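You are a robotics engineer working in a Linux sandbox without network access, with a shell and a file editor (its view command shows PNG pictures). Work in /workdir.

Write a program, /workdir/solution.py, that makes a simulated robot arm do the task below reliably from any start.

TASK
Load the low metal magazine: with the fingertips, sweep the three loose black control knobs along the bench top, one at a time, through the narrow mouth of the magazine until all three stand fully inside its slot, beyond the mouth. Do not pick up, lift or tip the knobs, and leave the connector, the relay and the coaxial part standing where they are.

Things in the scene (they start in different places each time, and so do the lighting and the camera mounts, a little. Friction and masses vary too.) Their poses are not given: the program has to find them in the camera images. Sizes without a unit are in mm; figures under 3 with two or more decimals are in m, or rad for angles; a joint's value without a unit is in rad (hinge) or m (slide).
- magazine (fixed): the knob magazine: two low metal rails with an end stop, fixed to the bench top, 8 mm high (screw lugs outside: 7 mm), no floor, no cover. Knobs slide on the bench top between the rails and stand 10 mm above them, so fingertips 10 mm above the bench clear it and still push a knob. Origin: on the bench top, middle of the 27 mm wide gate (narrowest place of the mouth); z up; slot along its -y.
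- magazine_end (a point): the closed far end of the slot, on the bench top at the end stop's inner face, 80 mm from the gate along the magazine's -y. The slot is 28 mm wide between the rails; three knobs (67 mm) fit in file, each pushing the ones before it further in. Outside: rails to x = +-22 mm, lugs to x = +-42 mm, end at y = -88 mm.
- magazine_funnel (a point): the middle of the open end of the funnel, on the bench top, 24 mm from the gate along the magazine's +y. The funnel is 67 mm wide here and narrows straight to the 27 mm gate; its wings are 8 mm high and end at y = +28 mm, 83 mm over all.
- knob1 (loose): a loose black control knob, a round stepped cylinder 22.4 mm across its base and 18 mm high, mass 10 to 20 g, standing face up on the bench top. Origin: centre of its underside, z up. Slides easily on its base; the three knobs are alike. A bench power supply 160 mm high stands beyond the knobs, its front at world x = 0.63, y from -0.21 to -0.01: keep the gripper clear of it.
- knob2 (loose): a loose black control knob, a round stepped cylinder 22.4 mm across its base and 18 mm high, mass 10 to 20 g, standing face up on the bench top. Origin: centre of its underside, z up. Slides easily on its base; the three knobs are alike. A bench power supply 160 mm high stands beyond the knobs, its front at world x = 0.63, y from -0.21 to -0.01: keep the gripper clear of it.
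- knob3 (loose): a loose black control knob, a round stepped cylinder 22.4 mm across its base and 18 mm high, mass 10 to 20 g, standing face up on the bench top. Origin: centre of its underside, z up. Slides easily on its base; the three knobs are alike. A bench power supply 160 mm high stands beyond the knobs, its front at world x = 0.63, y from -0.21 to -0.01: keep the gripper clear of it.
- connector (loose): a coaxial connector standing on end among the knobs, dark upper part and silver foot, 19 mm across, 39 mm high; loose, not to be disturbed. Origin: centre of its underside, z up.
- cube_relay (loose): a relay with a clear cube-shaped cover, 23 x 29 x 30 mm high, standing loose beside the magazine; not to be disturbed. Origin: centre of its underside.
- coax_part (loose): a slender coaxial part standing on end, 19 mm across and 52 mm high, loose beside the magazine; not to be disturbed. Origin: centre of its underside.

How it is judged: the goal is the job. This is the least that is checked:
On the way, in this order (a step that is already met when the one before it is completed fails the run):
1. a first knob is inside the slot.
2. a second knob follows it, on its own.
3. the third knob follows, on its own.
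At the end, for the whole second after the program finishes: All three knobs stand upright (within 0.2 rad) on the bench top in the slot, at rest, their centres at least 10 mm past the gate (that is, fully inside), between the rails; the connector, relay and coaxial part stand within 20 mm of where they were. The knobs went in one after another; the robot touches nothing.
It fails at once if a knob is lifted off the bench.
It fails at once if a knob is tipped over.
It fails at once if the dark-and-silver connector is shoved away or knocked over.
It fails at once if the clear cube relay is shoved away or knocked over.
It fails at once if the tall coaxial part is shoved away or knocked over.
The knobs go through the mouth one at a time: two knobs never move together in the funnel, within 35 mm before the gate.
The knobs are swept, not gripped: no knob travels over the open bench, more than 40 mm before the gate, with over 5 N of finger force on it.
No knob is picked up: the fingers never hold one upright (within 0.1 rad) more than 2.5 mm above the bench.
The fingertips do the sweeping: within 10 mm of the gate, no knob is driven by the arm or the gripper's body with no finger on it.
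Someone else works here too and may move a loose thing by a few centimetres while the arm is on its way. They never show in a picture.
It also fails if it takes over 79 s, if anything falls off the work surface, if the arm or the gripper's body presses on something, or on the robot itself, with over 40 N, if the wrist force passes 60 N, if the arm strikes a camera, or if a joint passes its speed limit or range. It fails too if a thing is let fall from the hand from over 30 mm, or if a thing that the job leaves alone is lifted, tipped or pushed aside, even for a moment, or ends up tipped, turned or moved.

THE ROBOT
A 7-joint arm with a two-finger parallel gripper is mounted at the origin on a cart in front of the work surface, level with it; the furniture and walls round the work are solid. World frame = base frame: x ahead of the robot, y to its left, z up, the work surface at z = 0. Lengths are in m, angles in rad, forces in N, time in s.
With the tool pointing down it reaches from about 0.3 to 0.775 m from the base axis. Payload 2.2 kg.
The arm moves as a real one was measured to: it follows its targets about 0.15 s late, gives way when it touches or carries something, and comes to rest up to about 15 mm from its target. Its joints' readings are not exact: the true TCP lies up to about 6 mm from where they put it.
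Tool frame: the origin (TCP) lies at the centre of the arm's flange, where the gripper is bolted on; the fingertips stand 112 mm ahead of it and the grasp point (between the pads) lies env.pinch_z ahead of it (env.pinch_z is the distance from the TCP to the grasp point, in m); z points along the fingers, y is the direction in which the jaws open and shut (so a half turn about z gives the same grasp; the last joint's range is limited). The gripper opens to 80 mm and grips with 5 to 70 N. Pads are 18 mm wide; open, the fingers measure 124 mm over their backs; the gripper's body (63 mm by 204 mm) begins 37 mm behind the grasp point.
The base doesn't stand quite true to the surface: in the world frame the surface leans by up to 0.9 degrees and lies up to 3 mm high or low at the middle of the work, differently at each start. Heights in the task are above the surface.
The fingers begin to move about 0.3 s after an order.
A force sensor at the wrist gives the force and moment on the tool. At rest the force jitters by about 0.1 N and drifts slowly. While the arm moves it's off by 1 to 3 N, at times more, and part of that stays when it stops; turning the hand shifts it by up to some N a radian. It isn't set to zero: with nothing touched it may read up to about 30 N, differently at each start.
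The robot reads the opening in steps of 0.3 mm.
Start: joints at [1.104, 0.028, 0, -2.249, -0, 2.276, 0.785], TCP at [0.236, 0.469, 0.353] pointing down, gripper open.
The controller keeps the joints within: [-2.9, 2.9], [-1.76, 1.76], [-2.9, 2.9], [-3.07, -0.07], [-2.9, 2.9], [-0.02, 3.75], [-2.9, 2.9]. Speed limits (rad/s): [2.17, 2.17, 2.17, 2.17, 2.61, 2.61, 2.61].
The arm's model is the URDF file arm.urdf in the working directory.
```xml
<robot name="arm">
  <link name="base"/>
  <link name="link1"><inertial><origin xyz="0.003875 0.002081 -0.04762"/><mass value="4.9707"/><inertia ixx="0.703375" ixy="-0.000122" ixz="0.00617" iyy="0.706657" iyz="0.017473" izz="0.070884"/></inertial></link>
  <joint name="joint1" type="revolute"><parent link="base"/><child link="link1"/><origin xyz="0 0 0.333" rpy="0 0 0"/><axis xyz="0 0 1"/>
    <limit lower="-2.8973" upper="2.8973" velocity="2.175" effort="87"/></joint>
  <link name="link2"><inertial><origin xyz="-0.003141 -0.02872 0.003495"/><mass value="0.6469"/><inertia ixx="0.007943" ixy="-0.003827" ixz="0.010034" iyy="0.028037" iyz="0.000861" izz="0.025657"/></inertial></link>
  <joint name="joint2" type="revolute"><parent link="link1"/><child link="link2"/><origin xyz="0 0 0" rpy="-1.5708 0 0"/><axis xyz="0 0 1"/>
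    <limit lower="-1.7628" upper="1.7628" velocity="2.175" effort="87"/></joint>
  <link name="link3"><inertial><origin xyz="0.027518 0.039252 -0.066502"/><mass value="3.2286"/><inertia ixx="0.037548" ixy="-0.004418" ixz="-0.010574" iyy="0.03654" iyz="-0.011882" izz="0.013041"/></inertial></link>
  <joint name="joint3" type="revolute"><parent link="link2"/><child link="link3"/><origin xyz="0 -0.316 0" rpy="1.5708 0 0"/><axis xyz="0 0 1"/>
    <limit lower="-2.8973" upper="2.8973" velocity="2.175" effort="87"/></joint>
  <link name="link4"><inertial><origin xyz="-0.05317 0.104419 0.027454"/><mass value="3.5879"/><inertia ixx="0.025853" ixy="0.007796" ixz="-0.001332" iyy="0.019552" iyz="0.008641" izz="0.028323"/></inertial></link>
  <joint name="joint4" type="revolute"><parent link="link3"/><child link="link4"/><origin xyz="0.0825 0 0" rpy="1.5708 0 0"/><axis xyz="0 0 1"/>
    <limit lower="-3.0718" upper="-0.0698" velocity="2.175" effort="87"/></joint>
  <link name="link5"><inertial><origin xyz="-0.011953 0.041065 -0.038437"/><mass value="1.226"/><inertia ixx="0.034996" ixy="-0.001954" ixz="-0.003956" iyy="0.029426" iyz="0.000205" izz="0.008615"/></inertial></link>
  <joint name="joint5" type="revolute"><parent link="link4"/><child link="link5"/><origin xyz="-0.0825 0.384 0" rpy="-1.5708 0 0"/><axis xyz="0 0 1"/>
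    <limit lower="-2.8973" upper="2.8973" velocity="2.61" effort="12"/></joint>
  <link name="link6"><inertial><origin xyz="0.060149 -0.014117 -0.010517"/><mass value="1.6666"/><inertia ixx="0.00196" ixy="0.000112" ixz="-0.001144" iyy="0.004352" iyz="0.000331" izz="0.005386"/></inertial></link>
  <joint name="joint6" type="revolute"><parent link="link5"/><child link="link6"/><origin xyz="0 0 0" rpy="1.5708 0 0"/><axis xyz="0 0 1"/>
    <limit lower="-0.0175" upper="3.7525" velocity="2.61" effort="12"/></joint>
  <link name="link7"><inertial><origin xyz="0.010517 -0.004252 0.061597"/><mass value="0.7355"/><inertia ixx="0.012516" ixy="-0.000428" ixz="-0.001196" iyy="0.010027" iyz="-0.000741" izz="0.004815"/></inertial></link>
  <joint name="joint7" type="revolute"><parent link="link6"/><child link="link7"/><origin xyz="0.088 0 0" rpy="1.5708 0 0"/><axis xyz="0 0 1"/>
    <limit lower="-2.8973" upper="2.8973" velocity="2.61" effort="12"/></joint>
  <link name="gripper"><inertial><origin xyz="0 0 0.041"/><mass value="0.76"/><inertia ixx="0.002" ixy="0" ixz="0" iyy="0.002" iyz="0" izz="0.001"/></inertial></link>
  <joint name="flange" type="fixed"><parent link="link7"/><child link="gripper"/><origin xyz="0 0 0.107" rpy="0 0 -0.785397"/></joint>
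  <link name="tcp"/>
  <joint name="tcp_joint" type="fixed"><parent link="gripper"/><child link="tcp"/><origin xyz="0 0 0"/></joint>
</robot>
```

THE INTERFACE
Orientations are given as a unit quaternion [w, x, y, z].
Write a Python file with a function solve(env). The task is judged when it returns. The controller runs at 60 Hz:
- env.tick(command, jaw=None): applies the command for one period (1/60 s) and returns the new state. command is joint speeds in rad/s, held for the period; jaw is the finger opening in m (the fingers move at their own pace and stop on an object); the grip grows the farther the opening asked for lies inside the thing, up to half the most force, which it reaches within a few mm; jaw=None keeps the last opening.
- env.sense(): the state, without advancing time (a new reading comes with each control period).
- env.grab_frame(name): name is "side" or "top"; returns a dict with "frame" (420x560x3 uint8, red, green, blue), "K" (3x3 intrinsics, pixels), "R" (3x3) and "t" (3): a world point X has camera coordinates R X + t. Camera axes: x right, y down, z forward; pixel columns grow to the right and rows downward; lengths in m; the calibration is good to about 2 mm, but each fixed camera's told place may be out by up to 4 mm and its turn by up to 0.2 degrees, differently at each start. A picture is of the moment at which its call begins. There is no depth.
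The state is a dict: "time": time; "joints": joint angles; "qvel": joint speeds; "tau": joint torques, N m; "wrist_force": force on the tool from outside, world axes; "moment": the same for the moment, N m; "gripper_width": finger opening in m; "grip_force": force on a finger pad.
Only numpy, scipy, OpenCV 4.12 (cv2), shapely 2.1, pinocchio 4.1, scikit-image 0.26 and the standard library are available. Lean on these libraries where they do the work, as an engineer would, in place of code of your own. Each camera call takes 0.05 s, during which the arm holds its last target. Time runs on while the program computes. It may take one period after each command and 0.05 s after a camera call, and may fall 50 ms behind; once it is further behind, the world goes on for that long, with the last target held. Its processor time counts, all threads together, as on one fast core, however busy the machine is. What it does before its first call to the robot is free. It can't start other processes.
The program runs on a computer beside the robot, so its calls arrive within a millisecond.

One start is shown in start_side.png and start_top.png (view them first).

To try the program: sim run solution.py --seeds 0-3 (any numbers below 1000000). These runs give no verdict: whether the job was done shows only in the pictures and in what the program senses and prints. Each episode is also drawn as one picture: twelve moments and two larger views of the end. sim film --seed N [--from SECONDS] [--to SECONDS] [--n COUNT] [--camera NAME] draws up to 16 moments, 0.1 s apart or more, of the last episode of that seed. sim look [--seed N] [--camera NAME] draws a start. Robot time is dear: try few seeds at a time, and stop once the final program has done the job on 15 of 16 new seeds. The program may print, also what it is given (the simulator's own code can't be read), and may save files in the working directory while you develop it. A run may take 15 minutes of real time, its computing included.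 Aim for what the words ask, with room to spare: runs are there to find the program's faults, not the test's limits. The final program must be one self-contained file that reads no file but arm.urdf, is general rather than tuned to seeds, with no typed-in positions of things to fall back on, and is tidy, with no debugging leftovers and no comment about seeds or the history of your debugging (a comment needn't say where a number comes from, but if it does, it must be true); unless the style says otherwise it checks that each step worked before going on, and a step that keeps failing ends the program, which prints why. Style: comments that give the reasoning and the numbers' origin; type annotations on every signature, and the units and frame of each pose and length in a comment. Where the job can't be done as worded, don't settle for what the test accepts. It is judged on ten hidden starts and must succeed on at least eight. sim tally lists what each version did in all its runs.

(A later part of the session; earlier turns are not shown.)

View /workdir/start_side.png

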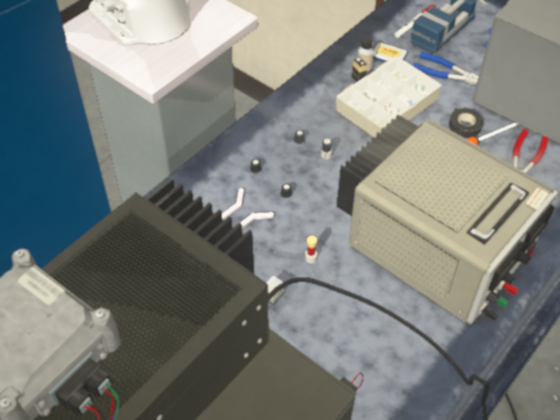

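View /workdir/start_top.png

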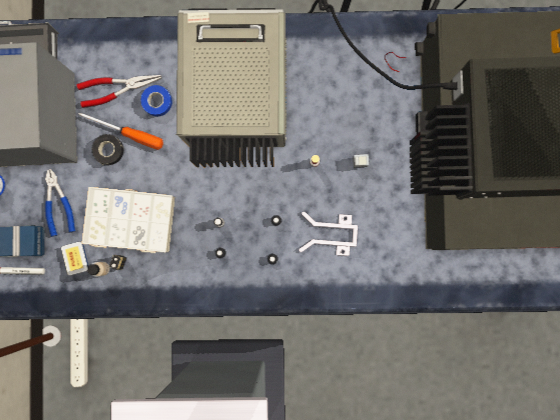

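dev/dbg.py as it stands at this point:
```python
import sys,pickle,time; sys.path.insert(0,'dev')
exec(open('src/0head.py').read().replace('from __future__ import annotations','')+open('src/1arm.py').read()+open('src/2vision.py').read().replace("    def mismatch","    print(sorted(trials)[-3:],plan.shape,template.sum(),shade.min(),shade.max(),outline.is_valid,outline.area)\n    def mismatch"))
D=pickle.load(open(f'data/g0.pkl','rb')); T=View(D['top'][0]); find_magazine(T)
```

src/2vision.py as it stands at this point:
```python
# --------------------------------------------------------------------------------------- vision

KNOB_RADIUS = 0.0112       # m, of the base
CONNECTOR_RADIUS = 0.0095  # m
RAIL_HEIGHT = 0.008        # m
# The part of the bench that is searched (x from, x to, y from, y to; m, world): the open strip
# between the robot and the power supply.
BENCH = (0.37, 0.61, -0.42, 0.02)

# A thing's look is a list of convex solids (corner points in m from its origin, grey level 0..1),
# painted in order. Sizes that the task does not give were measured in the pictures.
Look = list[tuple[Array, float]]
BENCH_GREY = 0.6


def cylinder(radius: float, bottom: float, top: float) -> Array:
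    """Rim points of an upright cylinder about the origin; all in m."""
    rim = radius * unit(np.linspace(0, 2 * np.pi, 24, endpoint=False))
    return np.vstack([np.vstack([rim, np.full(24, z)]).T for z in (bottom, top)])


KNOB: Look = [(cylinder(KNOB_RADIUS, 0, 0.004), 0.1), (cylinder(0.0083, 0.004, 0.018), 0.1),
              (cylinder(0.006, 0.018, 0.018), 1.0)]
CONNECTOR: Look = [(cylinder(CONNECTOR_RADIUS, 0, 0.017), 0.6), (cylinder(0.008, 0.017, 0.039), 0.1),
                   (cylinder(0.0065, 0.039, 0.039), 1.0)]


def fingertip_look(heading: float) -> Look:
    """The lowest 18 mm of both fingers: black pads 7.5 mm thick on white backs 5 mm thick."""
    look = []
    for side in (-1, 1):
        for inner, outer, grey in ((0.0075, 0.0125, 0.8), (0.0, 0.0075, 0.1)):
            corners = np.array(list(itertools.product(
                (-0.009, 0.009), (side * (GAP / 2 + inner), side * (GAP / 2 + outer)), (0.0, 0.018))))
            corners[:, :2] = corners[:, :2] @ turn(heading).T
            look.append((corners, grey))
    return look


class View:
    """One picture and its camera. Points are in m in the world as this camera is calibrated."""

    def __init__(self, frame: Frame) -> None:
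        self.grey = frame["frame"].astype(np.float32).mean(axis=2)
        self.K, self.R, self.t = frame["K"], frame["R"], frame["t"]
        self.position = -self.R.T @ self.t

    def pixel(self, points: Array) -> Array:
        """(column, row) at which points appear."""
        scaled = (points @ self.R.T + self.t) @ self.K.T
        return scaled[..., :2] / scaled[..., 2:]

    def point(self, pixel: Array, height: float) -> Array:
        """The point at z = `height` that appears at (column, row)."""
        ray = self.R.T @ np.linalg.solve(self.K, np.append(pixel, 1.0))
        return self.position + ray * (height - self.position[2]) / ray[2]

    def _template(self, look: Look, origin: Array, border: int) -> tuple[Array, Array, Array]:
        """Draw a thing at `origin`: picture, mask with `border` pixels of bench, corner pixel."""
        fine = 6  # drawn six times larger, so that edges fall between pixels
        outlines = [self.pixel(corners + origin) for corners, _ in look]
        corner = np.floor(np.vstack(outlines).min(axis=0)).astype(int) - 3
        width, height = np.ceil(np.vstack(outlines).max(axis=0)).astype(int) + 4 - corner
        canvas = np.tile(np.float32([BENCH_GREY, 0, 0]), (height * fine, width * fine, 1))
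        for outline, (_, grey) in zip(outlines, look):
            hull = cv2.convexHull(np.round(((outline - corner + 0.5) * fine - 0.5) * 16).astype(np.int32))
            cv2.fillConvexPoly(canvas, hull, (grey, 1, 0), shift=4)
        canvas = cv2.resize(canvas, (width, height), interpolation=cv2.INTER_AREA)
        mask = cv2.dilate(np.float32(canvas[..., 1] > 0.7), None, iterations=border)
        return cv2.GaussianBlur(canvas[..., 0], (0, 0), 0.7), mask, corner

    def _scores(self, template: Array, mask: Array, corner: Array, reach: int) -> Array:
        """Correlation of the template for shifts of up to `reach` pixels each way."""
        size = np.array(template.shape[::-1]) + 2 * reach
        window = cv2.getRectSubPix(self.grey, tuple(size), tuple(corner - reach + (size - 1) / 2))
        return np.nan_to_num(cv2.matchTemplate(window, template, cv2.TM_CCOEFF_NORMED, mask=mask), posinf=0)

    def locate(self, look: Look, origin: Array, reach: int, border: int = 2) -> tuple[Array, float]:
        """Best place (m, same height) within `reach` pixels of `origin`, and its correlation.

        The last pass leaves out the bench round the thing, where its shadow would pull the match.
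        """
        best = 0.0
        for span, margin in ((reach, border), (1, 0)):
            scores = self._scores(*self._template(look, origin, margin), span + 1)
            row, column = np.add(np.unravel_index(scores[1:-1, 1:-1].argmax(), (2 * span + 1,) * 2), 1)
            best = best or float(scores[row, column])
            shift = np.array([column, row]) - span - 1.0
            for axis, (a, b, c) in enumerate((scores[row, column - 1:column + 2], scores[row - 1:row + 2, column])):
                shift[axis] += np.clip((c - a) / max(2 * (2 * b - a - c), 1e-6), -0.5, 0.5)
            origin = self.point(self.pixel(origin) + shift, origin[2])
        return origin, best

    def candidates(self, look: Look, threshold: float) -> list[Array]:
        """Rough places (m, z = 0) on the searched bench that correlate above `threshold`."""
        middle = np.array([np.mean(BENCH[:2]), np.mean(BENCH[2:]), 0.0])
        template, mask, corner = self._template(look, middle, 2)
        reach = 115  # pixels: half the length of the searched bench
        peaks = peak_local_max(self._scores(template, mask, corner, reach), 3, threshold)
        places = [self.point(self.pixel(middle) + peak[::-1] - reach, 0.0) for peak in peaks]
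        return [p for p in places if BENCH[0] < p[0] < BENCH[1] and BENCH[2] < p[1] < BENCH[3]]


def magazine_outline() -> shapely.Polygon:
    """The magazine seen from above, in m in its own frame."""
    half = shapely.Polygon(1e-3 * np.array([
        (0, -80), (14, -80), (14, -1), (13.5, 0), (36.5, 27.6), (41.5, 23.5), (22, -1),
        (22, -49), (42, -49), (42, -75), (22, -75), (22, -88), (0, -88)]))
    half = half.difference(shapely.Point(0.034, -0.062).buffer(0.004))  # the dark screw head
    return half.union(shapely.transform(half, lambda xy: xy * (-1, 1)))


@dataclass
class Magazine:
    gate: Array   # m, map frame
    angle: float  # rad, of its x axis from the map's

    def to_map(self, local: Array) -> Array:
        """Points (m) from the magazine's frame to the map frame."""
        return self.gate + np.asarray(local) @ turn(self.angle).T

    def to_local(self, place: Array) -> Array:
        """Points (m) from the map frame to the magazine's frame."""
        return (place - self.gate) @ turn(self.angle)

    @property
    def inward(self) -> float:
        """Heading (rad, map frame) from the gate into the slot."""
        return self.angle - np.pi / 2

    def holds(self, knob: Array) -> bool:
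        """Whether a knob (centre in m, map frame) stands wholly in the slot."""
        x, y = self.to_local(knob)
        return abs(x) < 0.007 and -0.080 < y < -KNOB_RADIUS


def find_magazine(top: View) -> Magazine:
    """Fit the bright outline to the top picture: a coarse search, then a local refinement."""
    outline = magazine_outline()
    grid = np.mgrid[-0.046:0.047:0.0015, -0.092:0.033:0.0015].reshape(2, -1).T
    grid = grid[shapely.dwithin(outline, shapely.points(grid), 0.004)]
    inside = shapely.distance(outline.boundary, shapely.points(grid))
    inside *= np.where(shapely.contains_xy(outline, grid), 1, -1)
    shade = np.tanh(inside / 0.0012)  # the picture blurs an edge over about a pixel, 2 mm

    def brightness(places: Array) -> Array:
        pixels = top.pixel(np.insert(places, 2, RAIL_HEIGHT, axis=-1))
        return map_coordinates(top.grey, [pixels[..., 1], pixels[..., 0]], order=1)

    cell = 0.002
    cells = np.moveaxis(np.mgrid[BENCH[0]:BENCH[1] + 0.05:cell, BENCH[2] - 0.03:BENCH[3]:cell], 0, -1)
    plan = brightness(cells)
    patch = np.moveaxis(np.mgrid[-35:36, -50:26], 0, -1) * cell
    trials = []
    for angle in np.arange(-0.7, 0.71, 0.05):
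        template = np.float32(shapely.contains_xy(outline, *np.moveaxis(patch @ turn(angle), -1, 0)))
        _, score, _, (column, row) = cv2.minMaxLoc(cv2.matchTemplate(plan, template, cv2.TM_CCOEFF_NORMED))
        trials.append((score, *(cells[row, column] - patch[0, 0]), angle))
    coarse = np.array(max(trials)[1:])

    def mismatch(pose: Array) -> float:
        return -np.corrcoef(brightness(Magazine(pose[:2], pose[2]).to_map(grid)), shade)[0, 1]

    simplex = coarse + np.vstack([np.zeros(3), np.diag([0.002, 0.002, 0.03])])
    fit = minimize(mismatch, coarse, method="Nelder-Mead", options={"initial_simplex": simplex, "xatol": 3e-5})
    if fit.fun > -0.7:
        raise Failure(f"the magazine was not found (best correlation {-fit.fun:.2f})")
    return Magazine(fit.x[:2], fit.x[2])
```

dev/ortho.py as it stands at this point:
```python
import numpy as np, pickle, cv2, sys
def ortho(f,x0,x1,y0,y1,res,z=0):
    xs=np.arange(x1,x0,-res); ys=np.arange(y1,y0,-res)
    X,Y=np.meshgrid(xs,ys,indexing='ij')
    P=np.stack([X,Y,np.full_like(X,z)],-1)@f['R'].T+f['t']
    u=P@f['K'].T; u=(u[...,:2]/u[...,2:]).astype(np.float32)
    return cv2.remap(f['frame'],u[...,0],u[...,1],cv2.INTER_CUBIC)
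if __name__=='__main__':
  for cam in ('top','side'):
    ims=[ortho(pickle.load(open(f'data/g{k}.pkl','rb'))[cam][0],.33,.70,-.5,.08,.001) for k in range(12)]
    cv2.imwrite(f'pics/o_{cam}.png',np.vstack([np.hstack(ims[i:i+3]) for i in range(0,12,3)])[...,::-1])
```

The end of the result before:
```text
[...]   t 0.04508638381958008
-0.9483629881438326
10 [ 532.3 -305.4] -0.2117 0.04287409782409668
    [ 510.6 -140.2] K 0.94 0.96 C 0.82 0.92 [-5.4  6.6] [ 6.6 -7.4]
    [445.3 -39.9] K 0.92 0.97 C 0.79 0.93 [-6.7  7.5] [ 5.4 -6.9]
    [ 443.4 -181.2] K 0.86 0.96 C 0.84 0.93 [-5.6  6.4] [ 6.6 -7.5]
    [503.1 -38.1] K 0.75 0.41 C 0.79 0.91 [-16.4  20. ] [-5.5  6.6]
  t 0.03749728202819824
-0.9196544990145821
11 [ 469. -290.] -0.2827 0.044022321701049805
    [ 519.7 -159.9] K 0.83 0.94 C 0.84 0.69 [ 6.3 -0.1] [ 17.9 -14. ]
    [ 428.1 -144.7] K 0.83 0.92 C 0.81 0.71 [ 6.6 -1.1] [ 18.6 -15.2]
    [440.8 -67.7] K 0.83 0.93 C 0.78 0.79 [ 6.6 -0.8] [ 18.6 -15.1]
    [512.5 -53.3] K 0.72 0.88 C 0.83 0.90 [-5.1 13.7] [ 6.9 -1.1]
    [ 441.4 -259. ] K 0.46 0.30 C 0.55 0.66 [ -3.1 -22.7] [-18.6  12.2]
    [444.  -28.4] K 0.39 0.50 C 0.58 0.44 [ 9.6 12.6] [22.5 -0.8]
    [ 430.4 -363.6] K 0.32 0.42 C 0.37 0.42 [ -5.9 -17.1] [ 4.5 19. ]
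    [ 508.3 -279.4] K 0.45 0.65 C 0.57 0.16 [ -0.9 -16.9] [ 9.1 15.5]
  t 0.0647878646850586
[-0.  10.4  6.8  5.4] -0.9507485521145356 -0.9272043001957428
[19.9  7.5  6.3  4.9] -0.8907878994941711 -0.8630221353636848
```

```bash
cd /workdir; python3 - <<'E'
s=open('src/2vision.py').read()
a=s.index("KNOB: Look"); b=s.index("def fingertip_look")
s=s[:a]+'''KNOB: Look = [(np.vstack([cylinder(KNOB_RADIUS, 0, 0), cylinder(0.007, 0.018, 0.018)]), 0.1),
              (cylinder(0.0055, 0.018, 0.018), 1.0)]
CONNECTOR: Look = [(cylinder(CONNECTOR_RADIUS, 0, 0.020), 0.5), (cylinder(0.0075, 0.020, 0.039), 0.1),
                   (cylinder(0.0063, 0.039, 0.039), 1.0)]


'''+s[b:]
a=s.index("    def candidates"); b=s.index("def magazine_outline")
s=s[:a]+'''    def candidates(self, look: Look, origin: Array, reach: int, threshold: float) -> list[Array]:
        """Rough places (m) within `reach` pixels of `origin` that correlate above `threshold`."""
        peaks = peak_local_max(self._scores(*self._template(look, origin, 1), reach), 3, threshold)
        return [self.point(self.pixel(origin) + peak[::-1] - reach, origin[2]) for peak in peaks]


'''+s[b:]
s=s.replace("border: int = 2","border: int = 1")
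s=s.replace('''# The part of the bench that is searched (x from, x to, y from, y to; m, world): the open strip
# between the robot and the power supply.
BENCH = (0.37, 0.61, -0.42, 0.02)
''','''# The open part of the bench, between its near edge and the equipment that stands round it in the
# pictures (m, world). Things are looked for here, and the fingers stay within it.
BENCH = shapely.box(0.36, -0.44, 0.60, 0.03)
''')
s=s.replace("""    cells = np.moveaxis(np.mgrid[BENCH[0]:BENCH[1] + 0.05:cell, BENCH[2] - 0.03:BENCH[3]:cell], 0, -1)
""","""    x_min, y_min, x_max, y_max = BENCH.buffer(0.05).bounds
    cells = np.moveaxis(np.mgrid[x_min:x_max:cell, y_min:y_max:cell], 0, -1)
""")
s+='''@dataclass
class Scene:
    knobs: list[Array]  # centres in m, map frame
    connector: Array    # centre in m, map frame

    def things(self) -> list[tuple[Look, Array]]:
        """The look and the place (m, map frame) of everything loose on the open bench."""
        return [(KNOB, knob) for knob in self.knobs] + [(CONNECTOR, self.connector)]


class Eyes:
    """Both cameras, with the side camera's readings carried into the map frame."""

    def __init__(self, env: Any) -> None:
        self.env = env
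        self.plane = np.zeros(3)  # bench height (m, arm frame) = plane . (x, y, 1)
        self.shift = np.zeros(2)  # m, where the side camera puts a thing, less its place on the map
        top, self.first_side = self.view("top"), self.view("side")
        self.magazine = find_magazine(top)
        self.first_places = self._round_things(top)
        if len(self.first_places) < 4:
            raise Failure("three knobs and the connector were not all found at the start")
        self._align()

    def view(self, camera: str) -> View:
        return View(self.env.grab_frame(camera))

    def on_bench(self, place: Array) -> Array:
        """The bench's surface (x, y, z in m) at `place`."""
        return np.append(place, self.plane @ np.append(place, 1.0))

    def set_plane(self, plane: Array) -> None:
        """Adopt the bench's plane (as self.plane); the side camera's slanted view depends on it."""
        self.plane = plane
        self._align()

    def _align(self) -> None:
        """Measure the shift on the first pictures. The median passes over the connector."""
        self.shift = np.median([self.first_side.locate(KNOB, self.on_bench(place), 12)[0][:2] - place
                                for place in self.first_places], axis=0)

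    def _round_things(self, top: View) -> list[Array]:
        """The (at most four) best places, m in the map frame, of a bright cap in a dark ring."""
        middle = np.append(BENCH.centroid.coords[0], 0.0)
        found = [top.locate(KNOB, rough, 2) for rough in top.candidates(KNOB, middle, 125, 0.45)
                 if shapely.contains_xy(BENCH, *rough[:2])]
        found.sort(key=lambda match: -match[1])
        return [place[:2] for place, score in found[:4] if score > 0.6]

    def sight(self, side: View, look: Look, place: Array, reach: int) -> tuple[Array, float]:
        """Where (m, map frame) the side camera finds a thing near `place`, and how well."""
        found, score = side.locate(look, self.on_bench(place + self.shift), reach)
        return found[:2] - self.shift, score

    def survey(self) -> Scene | None:
        """Find the knobs and the connector; None if they are not all in sight."""
        top, side = self.view("top"), self.view("side")
        places = self._round_things(top)
        if len(places) < 4:
            return None
        # From above the connector passes for a knob; from the side its cap stands 21 mm higher.
        as_connector = [top.locate(CONNECTOR, np.append(place, 0.0), 3)[0][:2] for place in places]
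        scores = [self.sight(side, CONNECTOR, place, 2)[1] for place in as_connector]
        index = int(np.argmax(scores))
        if scores[index] < 0.55:
            return None
        return Scene(places[:index] + places[index + 1:], as_connector[index])

    def has_changed(self, scene: Scene) -> bool:
        """Whether a thing is gone from its place and shows up near by.

        Being gone is not enough, since the hand hides things from the side camera.
        """
        side = self.view("side")
        for look, place in scene.things():
            if self.sight(side, look, place, 2)[1] > 0.6:
                continue
            for rough in side.candidates(look, self.on_bench(place + self.shift), 35, 0.75):
                # Matches that sit on a known thing's cap are that thing.
                cap = side.pixel(rough + look[-1][0].mean(axis=0))
                known = [side.pixel(self.on_bench(other + self.shift) + its_look[-1][0].mean(axis=0))
                         for its_look, other in scene.things()]
                if np.linalg.norm(known - cap, axis=1).min() > 3:
                    return True
        return False


'''
open('src/2vision.py','w').write(s)
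E
cat > src/3plan.py <<'E'
# ------------------------------------------------------------------------------------- planning

SEAT = 0.015      # m from the hand's axis to the centre of a knob that sits in the cradle
LEAD_IN = 0.009   # m left between cradle and knob when the fingers come down
SKEW = 0.35       # rad by which the cradle may face away from its travel and still keep its knob
LINE_UP = 0.010   # m pushed along the magazine's axis to settle the knob before it is checked
# Headings (rad) that keep joint 7 within its range everywhere on the bench.
HEADINGS = (-4.3, -0.25)
# Half sizes (m) along and across the heading. A finger is taken at its thickest, 22 mm.
FINGERS = np.array([0.0105, GAP / 2 + 0.022])
BODY = np.array([0.0315, 0.102])
POWER_SUPPLY = shapely.box(0.63, -0.21, 0.90, -0.01)  # m, world, as the task gives it


@dataclass(frozen=True)
class Leg:
    """A straight push of a knob."""
    start: Array    # m, map frame, the knob's centre
    end: Array      # m, map frame
    heading: float  # rad, of the cradle


def footprint(half_size: Array, centres: Array, headings: Array) -> Array:
    """Corners (m, shape N x 4 x 2) of rectangles that turn with the hand."""
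    along, across = unit(headings).T[:, None], unit(headings + np.pi / 2).T[:, None]
    corners = half_size * np.array([(1, 1), (1, -1), (-1, -1), (-1, 1)])
    return centres[:, None] + corners[:, :1] * along + corners[:, 1:] * across


def bench_grid(step: float) -> Array:
    """Places (m, map frame), `step` m apart, far enough inside the open bench for the fingers."""
    x_min, y_min, x_max, y_max = BENCH.buffer(-0.035).bounds
    return np.mgrid[x_min:x_max:step, y_min:y_max:step].reshape(2, -1).T


class Planner:
    """Finds a way for one knob to the funnel: straight, or round one corner."""

    def __init__(self, scene: Scene, knob: Array, magazine: Magazine, offset: Array) -> None:
        """`knob` is one of the scene's; `offset` (m) is the arm frame less the map frame."""
        self.knob, self.magazine = knob, magazine
        self.others = shapely.union_all(
            [shapely.Point(other).buffer(KNOB_RADIUS, 4) for other in scene.knobs if other is not knob]
            + [shapely.Point(scene.connector).buffer(CONNECTOR_RADIUS, 4)])
        self.rails = shapely.transform(magazine_outline().simplify(0.001), magazine.to_map)
        self.power_supply = shapely.transform(POWER_SUPPLY, lambda xy: xy - offset)

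    def _room(self, starts: Array, ends: Array, first: Array, last: Array) -> Array:
        """Room to spare (m) as the seated knob moves and the heading goes from `first` to `last`."""
        def swept(half_size: Array) -> Array:
            corners = [footprint(half_size, knobs - SEAT * unit(headings).T, headings)
                       for knobs, headings in ((starts, first), (ends, last))]
            return shapely.convex_hull(shapely.linestrings(np.concatenate(corners, axis=1)))

        fingers = swept(FINGERS)
        # Loose things are known to about 2 mm. The power supply's margin covers the arm's 6 mm.
        return np.min([shapely.distance(fingers, self.others) - 0.004,
                       shapely.distance(fingers, BENCH.exterior) - 0.001,
                       shapely.distance(swept(BODY), self.power_supply) - 0.010], axis=0)

    def _priced(self, legs: list[Leg]) -> list[tuple[float, Leg]]:
        """The legs that are free, each with a cost in s: its time, plus a fine for tight passes."""
        starts, ends = np.array([leg.start for leg in legs]), np.array([leg.end for leg in legs])
        headings = np.array([leg.heading for leg in legs])
        lead_ins = LEAD_IN * unit(headings).T * (starts == self.knob).all(axis=1, keepdims=True)
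        tracks = shapely.linestrings(np.stack([starts, ends], axis=1))
        room = np.min([self._room(starts - lead_ins, ends, headings, headings),
                       shapely.distance(tracks, self.others) - KNOB_RADIUS - 0.004,
                       shapely.distance(tracks, self.rails) - KNOB_RADIUS - 0.002], axis=0)
        travel = ends - starts
        skewed = np.einsum("ij,ji->i", travel, unit(headings)) < 0.99 * shapely.length(tracks)
        costs = 0.5 + shapely.length(tracks) / 0.07 + 1.5 * skewed + 400 * np.maximum(0.008 - room, 0)
        return [(cost, leg) for cost, leg, spare in zip(costs, legs, room) if spare > 0]

    def _can_turn(self, place: Array, first: float, last: float) -> bool:
        """Whether the cradle can swing round a knob at `place` (m) between two headings (rad)."""
        headings, places = np.linspace(first, last, 9), np.tile(place, (8, 1))
        return self._room(places, places, headings[:-1], headings[1:]).min() > 0

    @staticmethod
    def _legs(start: Array, end: Array) -> Iterator[Leg]:
        """The ways to push from `start` to `end` (m); none if too short to seat the knob."""
        dx, dy = end - start
        if np.hypot(dx, dy) > 0.012:
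            travel = (np.arctan2(dy, dx) - np.pi / 2) % (2 * np.pi) - 1.5 * np.pi
            for heading in (travel, travel - SKEW, travel + SKEW):
                if HEADINGS[0] < heading < HEADINGS[1]:
                    yield Leg(start, end, heading)

    def _lane_is_free(self, entry: Array) -> bool:
        """Whether the knob can go from `entry` (m, on the axis) to the funnel."""
        inward, behind = np.array([self.magazine.inward]), entry - LEAD_IN * unit(self.magazine.inward)
        mouth = self.magazine.to_map([0, min(0.020, self.magazine.to_local(entry)[1] - 0.001)])
        return (self._room(behind[None], mouth[None], inward, inward)[0] > 0
                and shapely.LineString([entry, mouth]).distance(self.others) > KNOB_RADIUS + 0.002)

    def route(self) -> list[Leg] | None:
        """Legs that end on the magazine's axis, facing in; none needed if it stands there."""
        x, y = self.magazine.to_local(self.knob)
        if abs(x) < 0.004 and y < 0.060 and self._lane_is_free(self.magazine.to_map([0, y])):
            return []
        corners = [corner for corner in bench_grid(0.016) if self.magazine.to_local(corner)[1] > 0.02]
        firsts = [leg for corner in corners for leg in self._legs(self.knob, corner)]
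        arrivals: dict[bytes, list[tuple[float, Leg]]] = {}
        for cost, leg in self._priced(firsts):
            arrivals.setdefault(leg.end.tobytes(), []).append((cost, leg))
        origins = [self.knob] + [options[0][1].end for options in arrivals.values()]

        # The farthest entry is best: the side camera sees the knob there, but not in the funnel.
        inward = self.magazine.inward
        routes = []
        for distance, fine in ((0.055, 0.0), (0.040, 2.5), (0.025, 5.0), (0.012, 8.0)):
            entry = self.magazine.to_map([0, distance])
            if not self._lane_is_free(entry):
                continue
            line_up = Leg(entry, entry + LINE_UP * unit(inward), inward)
            for cost, leg in self._priced([leg for start in origins for leg in self._legs(start, entry)]):
                cost += fine + 1.5 * abs(leg.heading - inward)  # turning takes about 1.5 s a radian
                if leg.start is self.knob:
                    routes.append((cost, [leg, line_up]))
                for first_cost, first in arrivals.get(leg.start.tobytes(), []):
                    routes.append((cost + first_cost + 0.5 + 1.5 * abs(first.heading - leg.heading),
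                                   [first, leg, line_up]))
        for _, legs in sorted(routes, key=lambda route: route[0]):
            if all(self._can_turn(a.end, a.heading, b.heading) for a, b in itertools.pairwise(legs)):
                return legs
        return None


def touch_spots(scene: Scene, magazine: Magazine) -> list[Array]:
    """Three free places (m, map frame): one by the funnel, two that spread the triangle."""
    loose = shapely.multipoints([place for _, place in scene.things()])
    rails = shapely.transform(magazine_outline(), magazine.to_map)
    grid = bench_grid(0.008)
    spots = shapely.points(grid)
    # Fingers, a thing's radius and up to 12 mm of error, since nothing is calibrated yet.
    grid = grid[(shapely.distance(spots, loose) > FINGERS[1] + KNOB_RADIUS + 0.012)
                & (shapely.distance(spots, rails) > FINGERS[1] + 0.005)
                & (shapely.distance(spots, POWER_SUPPLY) > np.hypot(*BODY) + 0.020)
                & (magazine.to_local(grid)[:, 1] > 0.02) & (grid[:, 1] < BENCH.bounds[3] - 0.05)]
    near = grid[np.linalg.norm(grid - magazine.gate, axis=1).argmin()]
    far = grid[np.linalg.norm(grid - near, axis=1).argmax()]
    aside = grid[np.abs((grid - near) @ turn(np.pi / 2) @ (far - near)).argmax()]
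    return [far, aside, near]


E
cat > src/4job.py <<'E'
# -------------------------------------------------------------------------------------- the job

PUSH_HEIGHT = 0.011    # m, fingertips above the bench: 3 mm over the rails, 7 mm down the knob
HOVER_HEIGHT = 0.055   # m, fingertips clear of the connector
TRAVEL_HEIGHT = 0.135  # m, the gripper's body 20 mm above the power supply
# Hand pose (arm frame) beside the open bench, from which the arm hides none of it.
LOOKOUT = np.array([0.45, 0.05, TRAVEL_HEIGHT, -np.pi / 2])
# Depth (m past the gate) for the first, second and third knob. They just miss each other, and the
# first stays 4 mm short of the end stop, so that no knob is ever squeezed.
DEPTHS = (0.0645, 0.0415, 0.0185)
SWEEP_SPEED = 0.07     # m/s; a knob coasts under 2 mm from this speed even at a friction of 0.15
INSERT_SPEED = 0.04    # m/s
JAM_FORCE = 7.0        # N; a knob slides with 0.1 N, and motion upsets the sensor by up to 3 N
MAX_SETBACKS = 4       # strokes that may be broken off before the program gives up
TIME_LIMIT = 79.0      # s


class Job:
    def __init__(self, env: Any) -> None:
        self.eyes = Eyes(env)
        self.magazine = self.eyes.magazine
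        self.arm = Arm(env)
        self.offset = np.zeros(2)  # m, arm frame less map frame
        self.calibrated = False    # whether the offset has been measured on a knob, from above

    # Motions

    def glide(self, pose: Array, max_force: float = 20.0) -> bool:
        """Move straight to a hand pose (arm frame); False if something is in the way."""
        change = pose - self.arm.pose
        duration = max(0.3 + 1.6 * np.sqrt(np.linalg.norm(change[:3])),
                       0.35 + 1.2 * abs(change[3]) + 2.0 * np.linalg.norm(change[:2]))
        return self.arm.follow(between(self.arm.pose, pose, ramp(duration)), max_force)

    def travel(self, pose: Array, height: float) -> None:
        """Rise to z = `height` (m), then cross to above `pose`; arm frame."""
        for waypoint in (self.arm.pose.copy(), pose.copy()):
            waypoint[2] = max(height, waypoint[2])
            if np.abs(waypoint - self.arm.pose).max() > 1e-4 and not self.glide(waypoint):
                raise Failure("the hand met something in what should be free space")

    def behind(self, knob: Array, heading: float, height: float = PUSH_HEIGHT) -> Array:
        """Hand pose (arm frame, `height` m over the bench) that cradles a knob (m, map frame)."""
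        x, y, z = self.eyes.on_bench(knob + self.offset - SEAT * unit(heading))
        return np.array([x, y, z + height, heading])

    def push(self, knob: Array, heading: float, speed: float) -> bool:
        """Push the knob straight to `knob` (m, map frame) at `speed` m/s; False if it jams."""
        end = self.behind(knob, heading)
        progress = cruise(np.linalg.norm((end - self.arm.pose)[:3]), speed)
        return self.arm.follow(between(self.arm.pose, end, progress), JAM_FORCE)

    def swing(self, knob: Array, heading: float) -> bool:
        """Turn the cradle round the knob at `knob` (m, map frame); False if it jams."""
        change = heading - self.arm.pose[3]
        headings = self.arm.pose[3] + change * ramp(0.35 + 1.3 * abs(change))
        return abs(change) < 1e-6 or self.arm.follow([self.behind(knob, h) for h in headings], JAM_FORCE)

    def let_go(self) -> None:
        """Back 4 mm off the knob, so that the rising fingers cannot drag it up."""
        self.glide(self.arm.pose - np.append(0.004 * unit(self.arm.pose[3]), [0, 0]))

    # Measurements

    def survey(self) -> Scene:
        """Take the arm out of the cameras' way and find the loose things."""
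        for aside in (0.0, 0.08, 0.16):  # m; moving on shifts the arm's shadow
            self.travel(LOOKOUT + (0, aside, 0, 0), TRAVEL_HEIGHT)
            self.arm.hold(0.15)
            scene = self.eyes.survey()
            if scene is not None:
                return scene
        raise Failure("three knobs and the connector cannot all be seen")

    def touch(self, spot: Array, heading: float, scene: Scene) -> Array | None:
        """Lower the fingertips on to the bench at `spot` (m).

        Returns where they met it (m, arm frame), or None if the scene has changed or they met
        something else. The bench can be 12 mm off z = 0: 3 in height, 3 in lean, 6 in the joints.
        """
        height = TRAVEL_HEIGHT if self.arm.pose[2] > HOVER_HEIGHT + 0.01 else HOVER_HEIGHT
        self.travel(np.array([*spot, HOVER_HEIGHT, heading]), HOVER_HEIGHT)
        self.arm.hold(0.1)
        if self.eyes.has_changed(scene) or not self.glide(np.array([*spot, 0.013, heading]), JAM_FORCE):
            return None
        bottom = np.array([*spot, -0.015, heading])
        if self.arm.follow(between(self.arm.pose, bottom, cruise(0.028, 0.015)), 4.0):
            raise Failure("the fingertips did not find the bench")
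        contact = self.arm.measured()[:3]
        return contact if contact[2] < 0.011 else None

    def feel_bench(self, scene: Scene) -> bool:
        """Measure the bench's plane and a first offset; False if it has to be done again."""
        contacts, sightings = [], []
        for spot in touch_spots(scene, self.magazine):
            # Facing the side camera, the two fingertips make a plain, symmetrical pattern.
            dx, dy = self.eyes.first_side.position[:2] - spot
            heading = np.arctan2(dy, dx)
            contact = self.touch(spot, heading, scene)
            if contact is None:
                return False
            contacts.append(contact)
            sightings.append((self.eyes.view("side"), fingertip_look(heading), contact[:2]))
        self.travel(self.arm.pose, HOVER_HEIGHT)
        points = np.array(contacts)
        plane = np.linalg.solve(np.column_stack([points[:, :2], np.ones(3)]), points[:, 2])
        if np.hypot(*plane[:2]) > np.radians(2.0):  # 0.9 degrees of lean, plus the arm's own error
            return False
        self.eyes.set_plane(plane)
        offsets = []
        for side, look, tips in sightings:
            seen, score = self.eyes.sight(side, look, tips, 10)
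            if score > 0.6:
                offsets.append(tips - seen)
        if not offsets:
            return False
        self.offset = np.median(offsets, axis=0)
        return True

    def is_seated(self, knob: Array) -> bool:
        """Whether the side camera sees the knob at `knob` (m, map frame), where the cradle is."""
        self.arm.hold(0.15)
        seen, score = self.eyes.sight(self.eyes.view("side"), KNOB, knob, 4)
        return score > 0.55 and np.linalg.norm(seen - knob) < 0.004

    def calibrate(self, scene: Scene, released: Array) -> None:
        """Correct the offset by where a knob is seen that was left at `released` (m, map frame)."""
        error = min((knob - released for knob in scene.knobs), key=np.linalg.norm)
        if np.linalg.norm(error) < 0.005:  # any farther, and it was not in the 10 mm notch
            self.offset -= error
            self.calibrated = True

    # Strokes

    def choose(self, scene: Scene, loose: list[Array]) -> tuple[Array, list[Leg]]:
        """The knob (m, map frame) nearest the gate that has a free way there, and that way."""
        for knob in sorted(loose, key=lambda place: np.linalg.norm(place - self.magazine.gate)):
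            legs = Planner(scene, knob, self.magazine, self.offset).route()
            if legs is not None:
                return knob, legs
        raise Failure("no knob has a free way to the funnel")

    def come_down(self, knob: Array, heading: float, scene: Scene) -> bool:
        """Put the fingertips behind a knob (m, map frame); False if things are not as seen."""
        start = knob - LEAD_IN * unit(heading)
        self.travel(self.behind(start, heading), TRAVEL_HEIGHT)
        for height in (0.030, PUSH_HEIGHT):  # m; the second look is from just above the knobs
            self.arm.hold(0.1)
            if self.eyes.has_changed(scene) or not self.glide(self.behind(start, heading, height), JAM_FORCE):
                return False
        return True

    def stroke(self, scene: Scene, loose: list[Array]) -> tuple[str | None, Array | None]:
        """Sweep one knob to the funnel and, if its place is sure, on into the slot.

        Returns what went wrong, if anything, and the place (m, map frame) at which the knob was
        left if that is before the gate.
        """
        knob, legs = self.choose(scene, loose)
        inward = self.magazine.inward
        if not legs:
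            knob = self.magazine.to_map([0, self.magazine.to_local(knob)[1]])
        if not self.come_down(knob, legs[0].heading if legs else inward, scene):
            return "something was moved before the fingers came down", None
        for leg in legs:
            if not (self.swing(leg.start, leg.heading) and self.push(leg.end, leg.heading, SWEEP_SPEED)):
                self.let_go()
                return "the fingers met resistance on the open bench", None
        if legs and not (self.is_seated(legs[-1].end) and self.calibrated):
            self.let_go()
            return None, legs[-1].end
        went_in = self.push(self.magazine.to_map([0, -DEPTHS[3 - len(loose)]]), inward, INSERT_SPEED)
        self.let_go()
        return None if went_in else "a knob jammed in the magazine", None

    def loose_knobs(self, scene: Scene) -> list[Array]:
        """Centres (m, map frame) of the knobs that are not yet in the slot."""
        return [knob for knob in scene.knobs if not self.magazine.holds(knob)]

    def run(self) -> None:
        scene = self.survey()
        for _ in range(3):
            if self.feel_bench(scene):
                break
            scene = self.survey()
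        else:
            raise Failure("the bench's height and the fingertips could not be measured")

        setbacks = 0
        while loose := self.loose_knobs(scene):
            if self.arm.state["time"] > TIME_LIMIT - 7:  # the shortest stroke, with its check
                raise Failure(f"out of time with {len(loose)} knob(s) outside")
            was_calibrated = self.calibrated
            trouble, released = self.stroke(scene, loose)
            scene = self.survey()
            if released is not None:
                self.calibrate(scene, released)
            if len(self.loose_knobs(scene)) < len(loose) or self.calibrated != was_calibrated:
                continue
            setbacks += 1
            trouble = trouble or "a knob was not confirmed where it had been pushed"
            print(f"{self.arm.state['time']:.1f} s: {trouble}")
            if setbacks > MAX_SETBACKS:
                raise Failure(f"{setbacks} strokes came to nothing, the last because {trouble}")
        places = sorted((self.magazine.to_local(knob) * 1e3 for knob in scene.knobs), key=lambda p: p[1])
        print("Loaded. Knobs in the magazine's frame (mm):", *(f"({x:.1f}, {y:.1f})" for x, y in places))


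def solve(env: Any) -> None:
    try:
        Job(env).run()
    except Failure as failure:
        print(f"Stopped: {failure}.")
E
cat > dev/build.sh <<'E'
cat src/0head.py src/1arm.py src/2vision.py src/3plan.py src/4job.py > solution.py
cat solution.py dev/hook.py > dev/logged.py
E
cat > dev/hook.py <<'E'

import pickle, glob, time as _time
_solve=solve
def solve(env):
    np.set_printoptions(precision=1,suppress=True,linewidth=170)
    L=dict(st=[],fr=[],ev=[]); job=[None]
    class W:
        pinch_z=env.pinch_z
        def sense(s): return env.sense()
        def tick(s,c,j=None): return env.tick(c,j)
        def grab_frame(s,n):
            t=env.sense()['time']; f=env.grab_frame(n); L['fr'].append((t,n,f)); return f
    def P(*a): print('%.1f'%env.sense()['time'],*a)
    def wrap(cls,name,after):
        f=getattr(cls,name)
        def g(self,*a,**k):
            r=f(self,*a,**k); after(self,a,r); return r
        setattr(cls,name,g)
    wrap(Arm,'step',lambda s,a,r:L['st'].append(np.r_[s.state['time'],s.pose,s.measured(),s.state['wrist_force'],s.state['qvel'],s.state['joints']]))
    last=[None]
    def sg(s,a,r):
        last[0]=r; L['ev'].append(('sight',len(L['fr']),a[2],a[3],r))
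        if a[3]==10: P('  tips off',(a[2]-r[0])*1e3,'%.2f'%r[1])
    wrap(Eyes,'sight',sg)
    wrap(Eyes,'survey',lambda s,a,r:(L['ev'].append(('survey',len(L['fr']),s.plane,s.shift)),P('survey',r and (np.array(r.knobs)*1e3).round(1).tolist(),r and r.connector*1e3)))
    wrap(Eyes,'has_changed',lambda s,a,r:r and P('CHANGED'))
    wrap(Job,'touch',lambda s,a,r:P('touch',r if r is None else r*1e3))
    wrap(Job,'feel_bench',lambda s,a,r:(L.update(plane=s.eyes.plane,shift=s.eyes.shift),P('plane',r,s.eyes.plane*1e3,'off',s.offset*1e3,'mag',s.magazine.gate*1e3,'%.2f'%s.magazine.angle)))
    wrap(Job,'choose',lambda s,a,r:P('route',r[0]*1e3,[((l.end*1e3).round().tolist(),round(np.degrees(l.heading))) for l in r[1]]))
    wrap(Job,'is_seated',lambda s,a,r:P('seated',r,(last[0][0]-a[0])@turn(s.magazine.angle)*1e3,'%.2f'%last[0][1]))
    wrap(Job,'calibrate',lambda s,a,r:P('calib',min((k-a[1] for k in a[0].knobs),key=np.linalg.norm)@turn(s.magazine.angle)*1e3,s.offset*1e3))
    try: _solve(W())
    finally:
        k=len(glob.glob('/workdir/data/r*.pkl')); print('log r%d'%k); pickle.dump(L,open('/workdir/data/r%d.pkl'%k,'wb'))
E
sh dev/build.sh
cat > dev/ptest.py <<'E'
import sys,time,pickle; sys.path.insert(0,'.')
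from solution import *
np.set_printoptions(precision=2,suppress=True,linewidth=170)
class E:
    def __init__(s,k): s.D=pickle.load(open(f'data/g{k}.pkl','rb'))
    def grab_frame(s,n): return s.D[n][0]
if len(sys.argv)>1:
  for k in range(12):
    e=Eyes(E(k)); t=time.time(); sc=e.survey(); t=time.time()-t; V=e.first_side; T=e.view('top')
    print(k,e.shift*1e3,sc.connector,'top',np.array([T.locate(KNOB,np.append(p,0),2)[1] for _,p in sc.things()]),'C',np.array([e.sight(V,CONNECTOR,p,2)[1] for _,p in sc.things()]),'K',np.array([e.sight(V,KNOB,p,2)[1] for _,p in sc.things()]),e.has_changed(sc),round(t,3))
rng=np.random.default_rng(0); bad=0; T=[]; nl=[]; area=[]; near=[]
for i in range(300):
    while True:
        P=np.array([(x+rng.uniform(-.018,.018),y+rng.uniform(-.024,.024)) for y in(-.05,-.163) for x in(.443,.513)]); c=rng.integers(2); con=P[c]; K=[p for j,p in enumerate(P) if j!=c]
        m=Magazine(np.array([rng.uniform(.465,.54),rng.uniform(-.31,-.255)]),rng.uniform(-.3,.3))
        j=rng.integers(3); K[j]=K[j]+rng.uniform(.02,.04)*unit(rng.uniform(0,7))
        A=np.array(K+[con]); d=np.linalg.norm(A[:,None]-A,axis=2)+np.eye(4)
        if d.min()>.032 and shapely.transform(magazine_outline(),m.to_map).distance(shapely.Point(K[j]))>.016: break
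    s=touch_spots(Scene(K,con),m); a,b=s[0]-s[2],s[1]-s[2]; area.append(abs(a[0]*b[1]-a[1]*b[0])/np.linalg.norm(a)); near.append(np.linalg.norm(s[2]-m.gate))
    done=[]
    while K:
        t=time.time()
        for k in sorted(K,key=lambda p:np.linalg.norm(p-m.gate)):
            r=Planner(Scene(K+done,con),k,m,np.zeros(2)).route()
            if r is not None: break
        T.append(time.time()-t)
        if r is None: bad+=1; print('none',np.array(K).round(3).tolist(),con.round(3).tolist(),m.gate.round(3).tolist(),round(m.angle,2)); break
        nl.append(len(r)); K=[p for p in K if p is not k]; done.append(m.to_map([0,-DEPTHS[len(done)]]))
print(bad,np.mean(T),np.max(T),np.bincount(nl),np.percentile(area,[0,5,50])*1e3,np.percentile(near,[50,95,100])*1e3)
E
OMP_NUM_THREADS=1 python3 dev/ptest.py v
```

```text
0 [-7.32  5.44] [ 0.45 -0.08] top [0.97 0.97 0.97 0.8 ] C [-0.04 -0.07  0.    0.93] K [ 0.96  0.94  0.96 -0.42] False 0.049
1 [ 3.99 -4.83] [ 0.5  -0.06] top [0.97 0.96 0.97 0.77] C [-0.04 -0.04 -0.05  0.96] K [ 0.97  0.96  0.97 -0.36] False 0.051
2 [-3.28  1.51] [ 0.44 -0.03] top [0.95 0.94 0.94 0.83] C [-0.01  0.03 -0.02  0.9 ] K [ 0.94  0.94  0.94 -0.16] False 0.05
3 [ 4.8 -0.1] [ 0.5  -0.05] top [0.97 0.97 0.96 0.8 ] C [-0.02 -0.09  0.06  0.95] K [ 0.96  0.93  0.94 -0.21] False 0.049
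4 [-1.15  1.25] [ 0.44 -0.05] top [0.95 0.95 0.94 0.78] C [-0.03 -0.11  0.04  0.9 ] K [ 0.94  0.92  0.93 -0.3 ] False 0.054
5 [-0.72 -0.81] [ 0.52 -0.03] top [0.94 0.95 0.93 0.81] C [-0.03 -0.04 -0.    0.93] K [ 0.95  0.97  0.97 -0.31] False 0.054
6 [1.57 7.23] [ 0.43 -0.03] top [0.94 0.94 0.94 0.82] C [-0.02 -0.03  0.01  0.93] K [ 0.96  0.96  0.95 -0.35] False 0.05
7 [ 1.03 -3.18] [ 0.5  -0.05] top [0.93 0.93 0.95 0.82] C [-0.05  0.01 -0.04  0.94] K [ 0.96  0.97  0.97 -0.18] False 0.051
8 [-5.1   1.73] [ 0.53 -0.04] top [0.96 0.95 0.95 0.76] C [-0.07 -0.05 -0.04  0.92] K [ 0.98  0.96  0.96 -0.14] False 0.055
9 [-9.51 -0.12] [ 0.44 -0.04] top [0.96 0.95 0.95 0.79] C [-0.02 -0.01 -0.09  0.91] K [ 0.97  0.97  0.97 -0.3 ] False 0.051
10 [-5.95  6.84] [ 0.5  -0.04] top [0.97 0.98 0.97 0.74] C [-0.12 -0.03 -0.08  0.94] K [ 0.97  0.97  0.96 -0.41] False 0.053
11 [ 6.53 -0.68] [ 0.51 -0.06] top [0.95 0.95 0.95 0.8 ] C [-0.03 -0.12 -0.07  0.9 ] K [ 0.97  0.97  0.95 -0.36] False 0.05
none [[0.52, -0.055], [0.41, -0.128], [0.514, -0.172]] [0.45, -0.043] [0.532, -0.259] -0.09
none [[0.46, -0.027], [0.429, -0.152], [0.528, -0.141]] [0.521, -0.029] [0.53, -0.256] 0.27
none [[0.529, -0.068], [0.481, -0.19], [0.509, -0.166]] [0.435, -0.04] [0.538, -0.267] -0.11
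none [[0.507, -0.026], [0.436, -0.178], [0.521, -0.111]] [0.457, -0.049] [0.537, -0.259] 0.15
none [[0.425, -0.037], [0.451, -0.204], [0.519, -0.178]] [0.53, -0.046] [0.51, -0.257] -0.26
none [[0.431, -0.055], [0.428, -0.168], [0.545, -0.154]] [0.497, -0.039] [0.522, -0.26] -0.22
none [[0.51, -0.074], [0.452, -0.146], [0.534, -0.133]] [0.444, -0.069] [0.539, -0.264] -0.05
none [[0.528, 0.001]] [0.442, -0.058] [0.526, -0.305] 0.25
none [[0.504, -0.0]] [0.436, -0.045] [0.477, -0.291] -0.29
none [[0.506, -0.05], [0.441, -0.173], [0.53, -0.169]] [0.435, -0.056] [0.514, -0.271] -0.08
none [[0.441, -0.036], [0.434, -0.186], [0.527, -0.2]] [0.525, -0.037] [0.529, -0.281] -0.07
none [[0.473, -0.154], [0.508, -0.147]] [0.45, -0.034] [0.471, -0.285] -0.13
none [[0.516, -0.037], [0.459, -0.161], [0.516, -0.146]] [0.431, -0.051] [0.522, -0.28] -0.2
none [[0.526, -0.069], [0.435, -0.149], [0.536, -0.179]] [0.458, -0.034] [0.525, -0.275] -0.09
none [[0.43, -0.001]] [0.496, -0.068] [0.508, -0.305] -0.22
none [[0.46, -0.066], [0.475, -0.159], [0.52, -0.154]] [0.498, -0.059] [0.528, -0.292] 0.07
none [[0.464, -0.031], [0.452, -0.161], [0.519, -0.153]] [0.499, -0.046] [0.534, -0.292] 0.05
none [[0.446, -0.035], [0.426, -0.145], [0.495, -0.162]] [0.5, -0.07] [0.531, -0.292] 0.1
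none [[0.566, -0.168]] [0.441, -0.054] [0.54, -0.306] 0.12
none [[0.435, -0.035], [0.449, -0.143], [0.551, -0.172]] [0.502, -0.056] [0.524, -0.284] 0.03
none [[0.55, -0.063], [0.445, -0.157], [0.524, -0.159]] [0.437, -0.03] [0.538, -0.294] 0.14
none [[0.508, -0.069], [0.435, -0.148], [0.525, -0.187]] [0.436, -0.046] [0.534, -0.278] -0.23
none [[0.511, -0.066], [0.437, -0.171], [0.491, -0.163]] [0.459, -0.064] [0.526, -0.269] -0.12
none [[0.439, -0.072], [0.435, -0.145], [0.477, -0.158]] [0.503, -0.051] [0.534, -0.283] -0.06
none [[0.538, -0.104], [0.425, -0.164], [0.511, -0.166]] [0.426, -0.056] [0.518, -0.263] -0.03
none [[0.443, -0.052], [0.473, -0.167], [0.5, -0.185]] [0.512, -0.057] [0.54, -0.273] 0.07
none [[0.484, -0.008], [0.456, -0.159], [0.5, -0.166]] [0.445, -0.038] [0.538, -0.302] 0.23
none [[0.476, -0.011], [0.435, -0.15], [0.505, -0.167]] [0.458, -0.07] [0.531, -0.259] 0.09
none [[0.496, -0.035], [0.474, -0.142], [0.525, -0.177]] [0.45, -0.043] [0.538, -0.264] 0.25
none [[0.507, -0.057], [0.425, -0.154], [0.512, -0.2]] [0.45, -0.033] [0.527, -0.268] -0.08
none [[0.523, -0.067], [0.428, -0.176], [0.521, -0.16]] [0.437, -0.043] [0.533, -0.276] 0.24
none [[0.507, -0.073], [0.443, -0.145], [0.478, -0.166]] [0.439, -0.072] [0.527, -0.269] 0.13
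none [[0.508, -0.047], [0.447, -0.146], [0.547, -0.143]] [0.457, -0.039] [0.54, -0.291] 0.01
none [[0.457, -0.069], [0.442, -0.178], [0.489, -0.159]] [0.52, -0.04] [0.539, -0.263] -0.0
none [[0.438, -0.05], [0.404, -0.162], [0.515, -0.177]] [0.52, -0.053] [0.538, -0.285] -0.21
none [[0.495, -0.082], [0.431, -0.149], [0.501, -0.165]] [0.453, -0.073] [0.523, -0.273] -0.27
none [[0.43, -0.042], [0.472, -0.164], [0.516, -0.174]] [0.503, -0.066] [0.534, -0.267] 0.16
none [[0.527, -0.021], [0.434, -0.186], [0.498, -0.148]] [0.437, -0.027] [0.513, -0.258] -0.23
none [[0.432, -0.072], [0.398, -0.154], [0.497, -0.166]] [0.518, -0.048] [0.531, -0.263] 0.18
none [[0.429, -0.055], [0.468, -0.133], [0.525, -0.171]] [0.508, -0.043] [0.526, -0.256] 0.22
none [[0.426, -0.061], [0.426, -0.14], [0.509, -0.153]] [0.526, -0.04] [0.53, -0.259] 0.21
none [[0.463, -0.049], [0.437, -0.166], [0.509, -0.186]] [0.529, -0.073] [0.536, -0.26] -0.22
none [[0.461, -0.065], [0.456, -0.149], [0.53, -0.208]] [0.522, -0.055] [0.539, -0.297] -0.15
none [[0.544, -0.051], [0.449, -0.184], [0.499, -0.14]] [0.447, -0.06] [0.528, -0.256] -0.2
none [[0.459, -0.034], [0.453, -0.183], [0.529, -0.125]] [0.522, -0.037] [0.536, -0.264] 0.09
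none [[0.519, -0.061], [0.443, -0.142], [0.497, -0.201]] [0.452, -0.033] [0.537, -0.278] 0.07
none [[0.428, -0.062], [0.43, -0.176], [0.514, -0.163]] [0.501, -0.072] [0.535, -0.28] -0.22
none [[0.527, -0.042], [0.43, -0.178], [0.489, -0.174]] [0.449, -0.044] [0.52, -0.267] -0.24
none [[0.496, -0.069], [0.445, -0.139], [0.557, -0.129]] [0.442, -0.072] [0.532, -0.265] 0.07
none [[0.484, -0.155], [0.513, -0.173]] [0.501, -0.037] [0.497, -0.279] 0.11
none [[0.397, -0.077], [0.456, -0.147], [0.5, -0.171]] [0.502, -0.041] [0.529, -0.261] 0.16
51 0.02172666611057697 0.09410452842712402 [  0   0 565 192] [65.34 75.6  97.43] [ 43.57  80.6  143.08]
```

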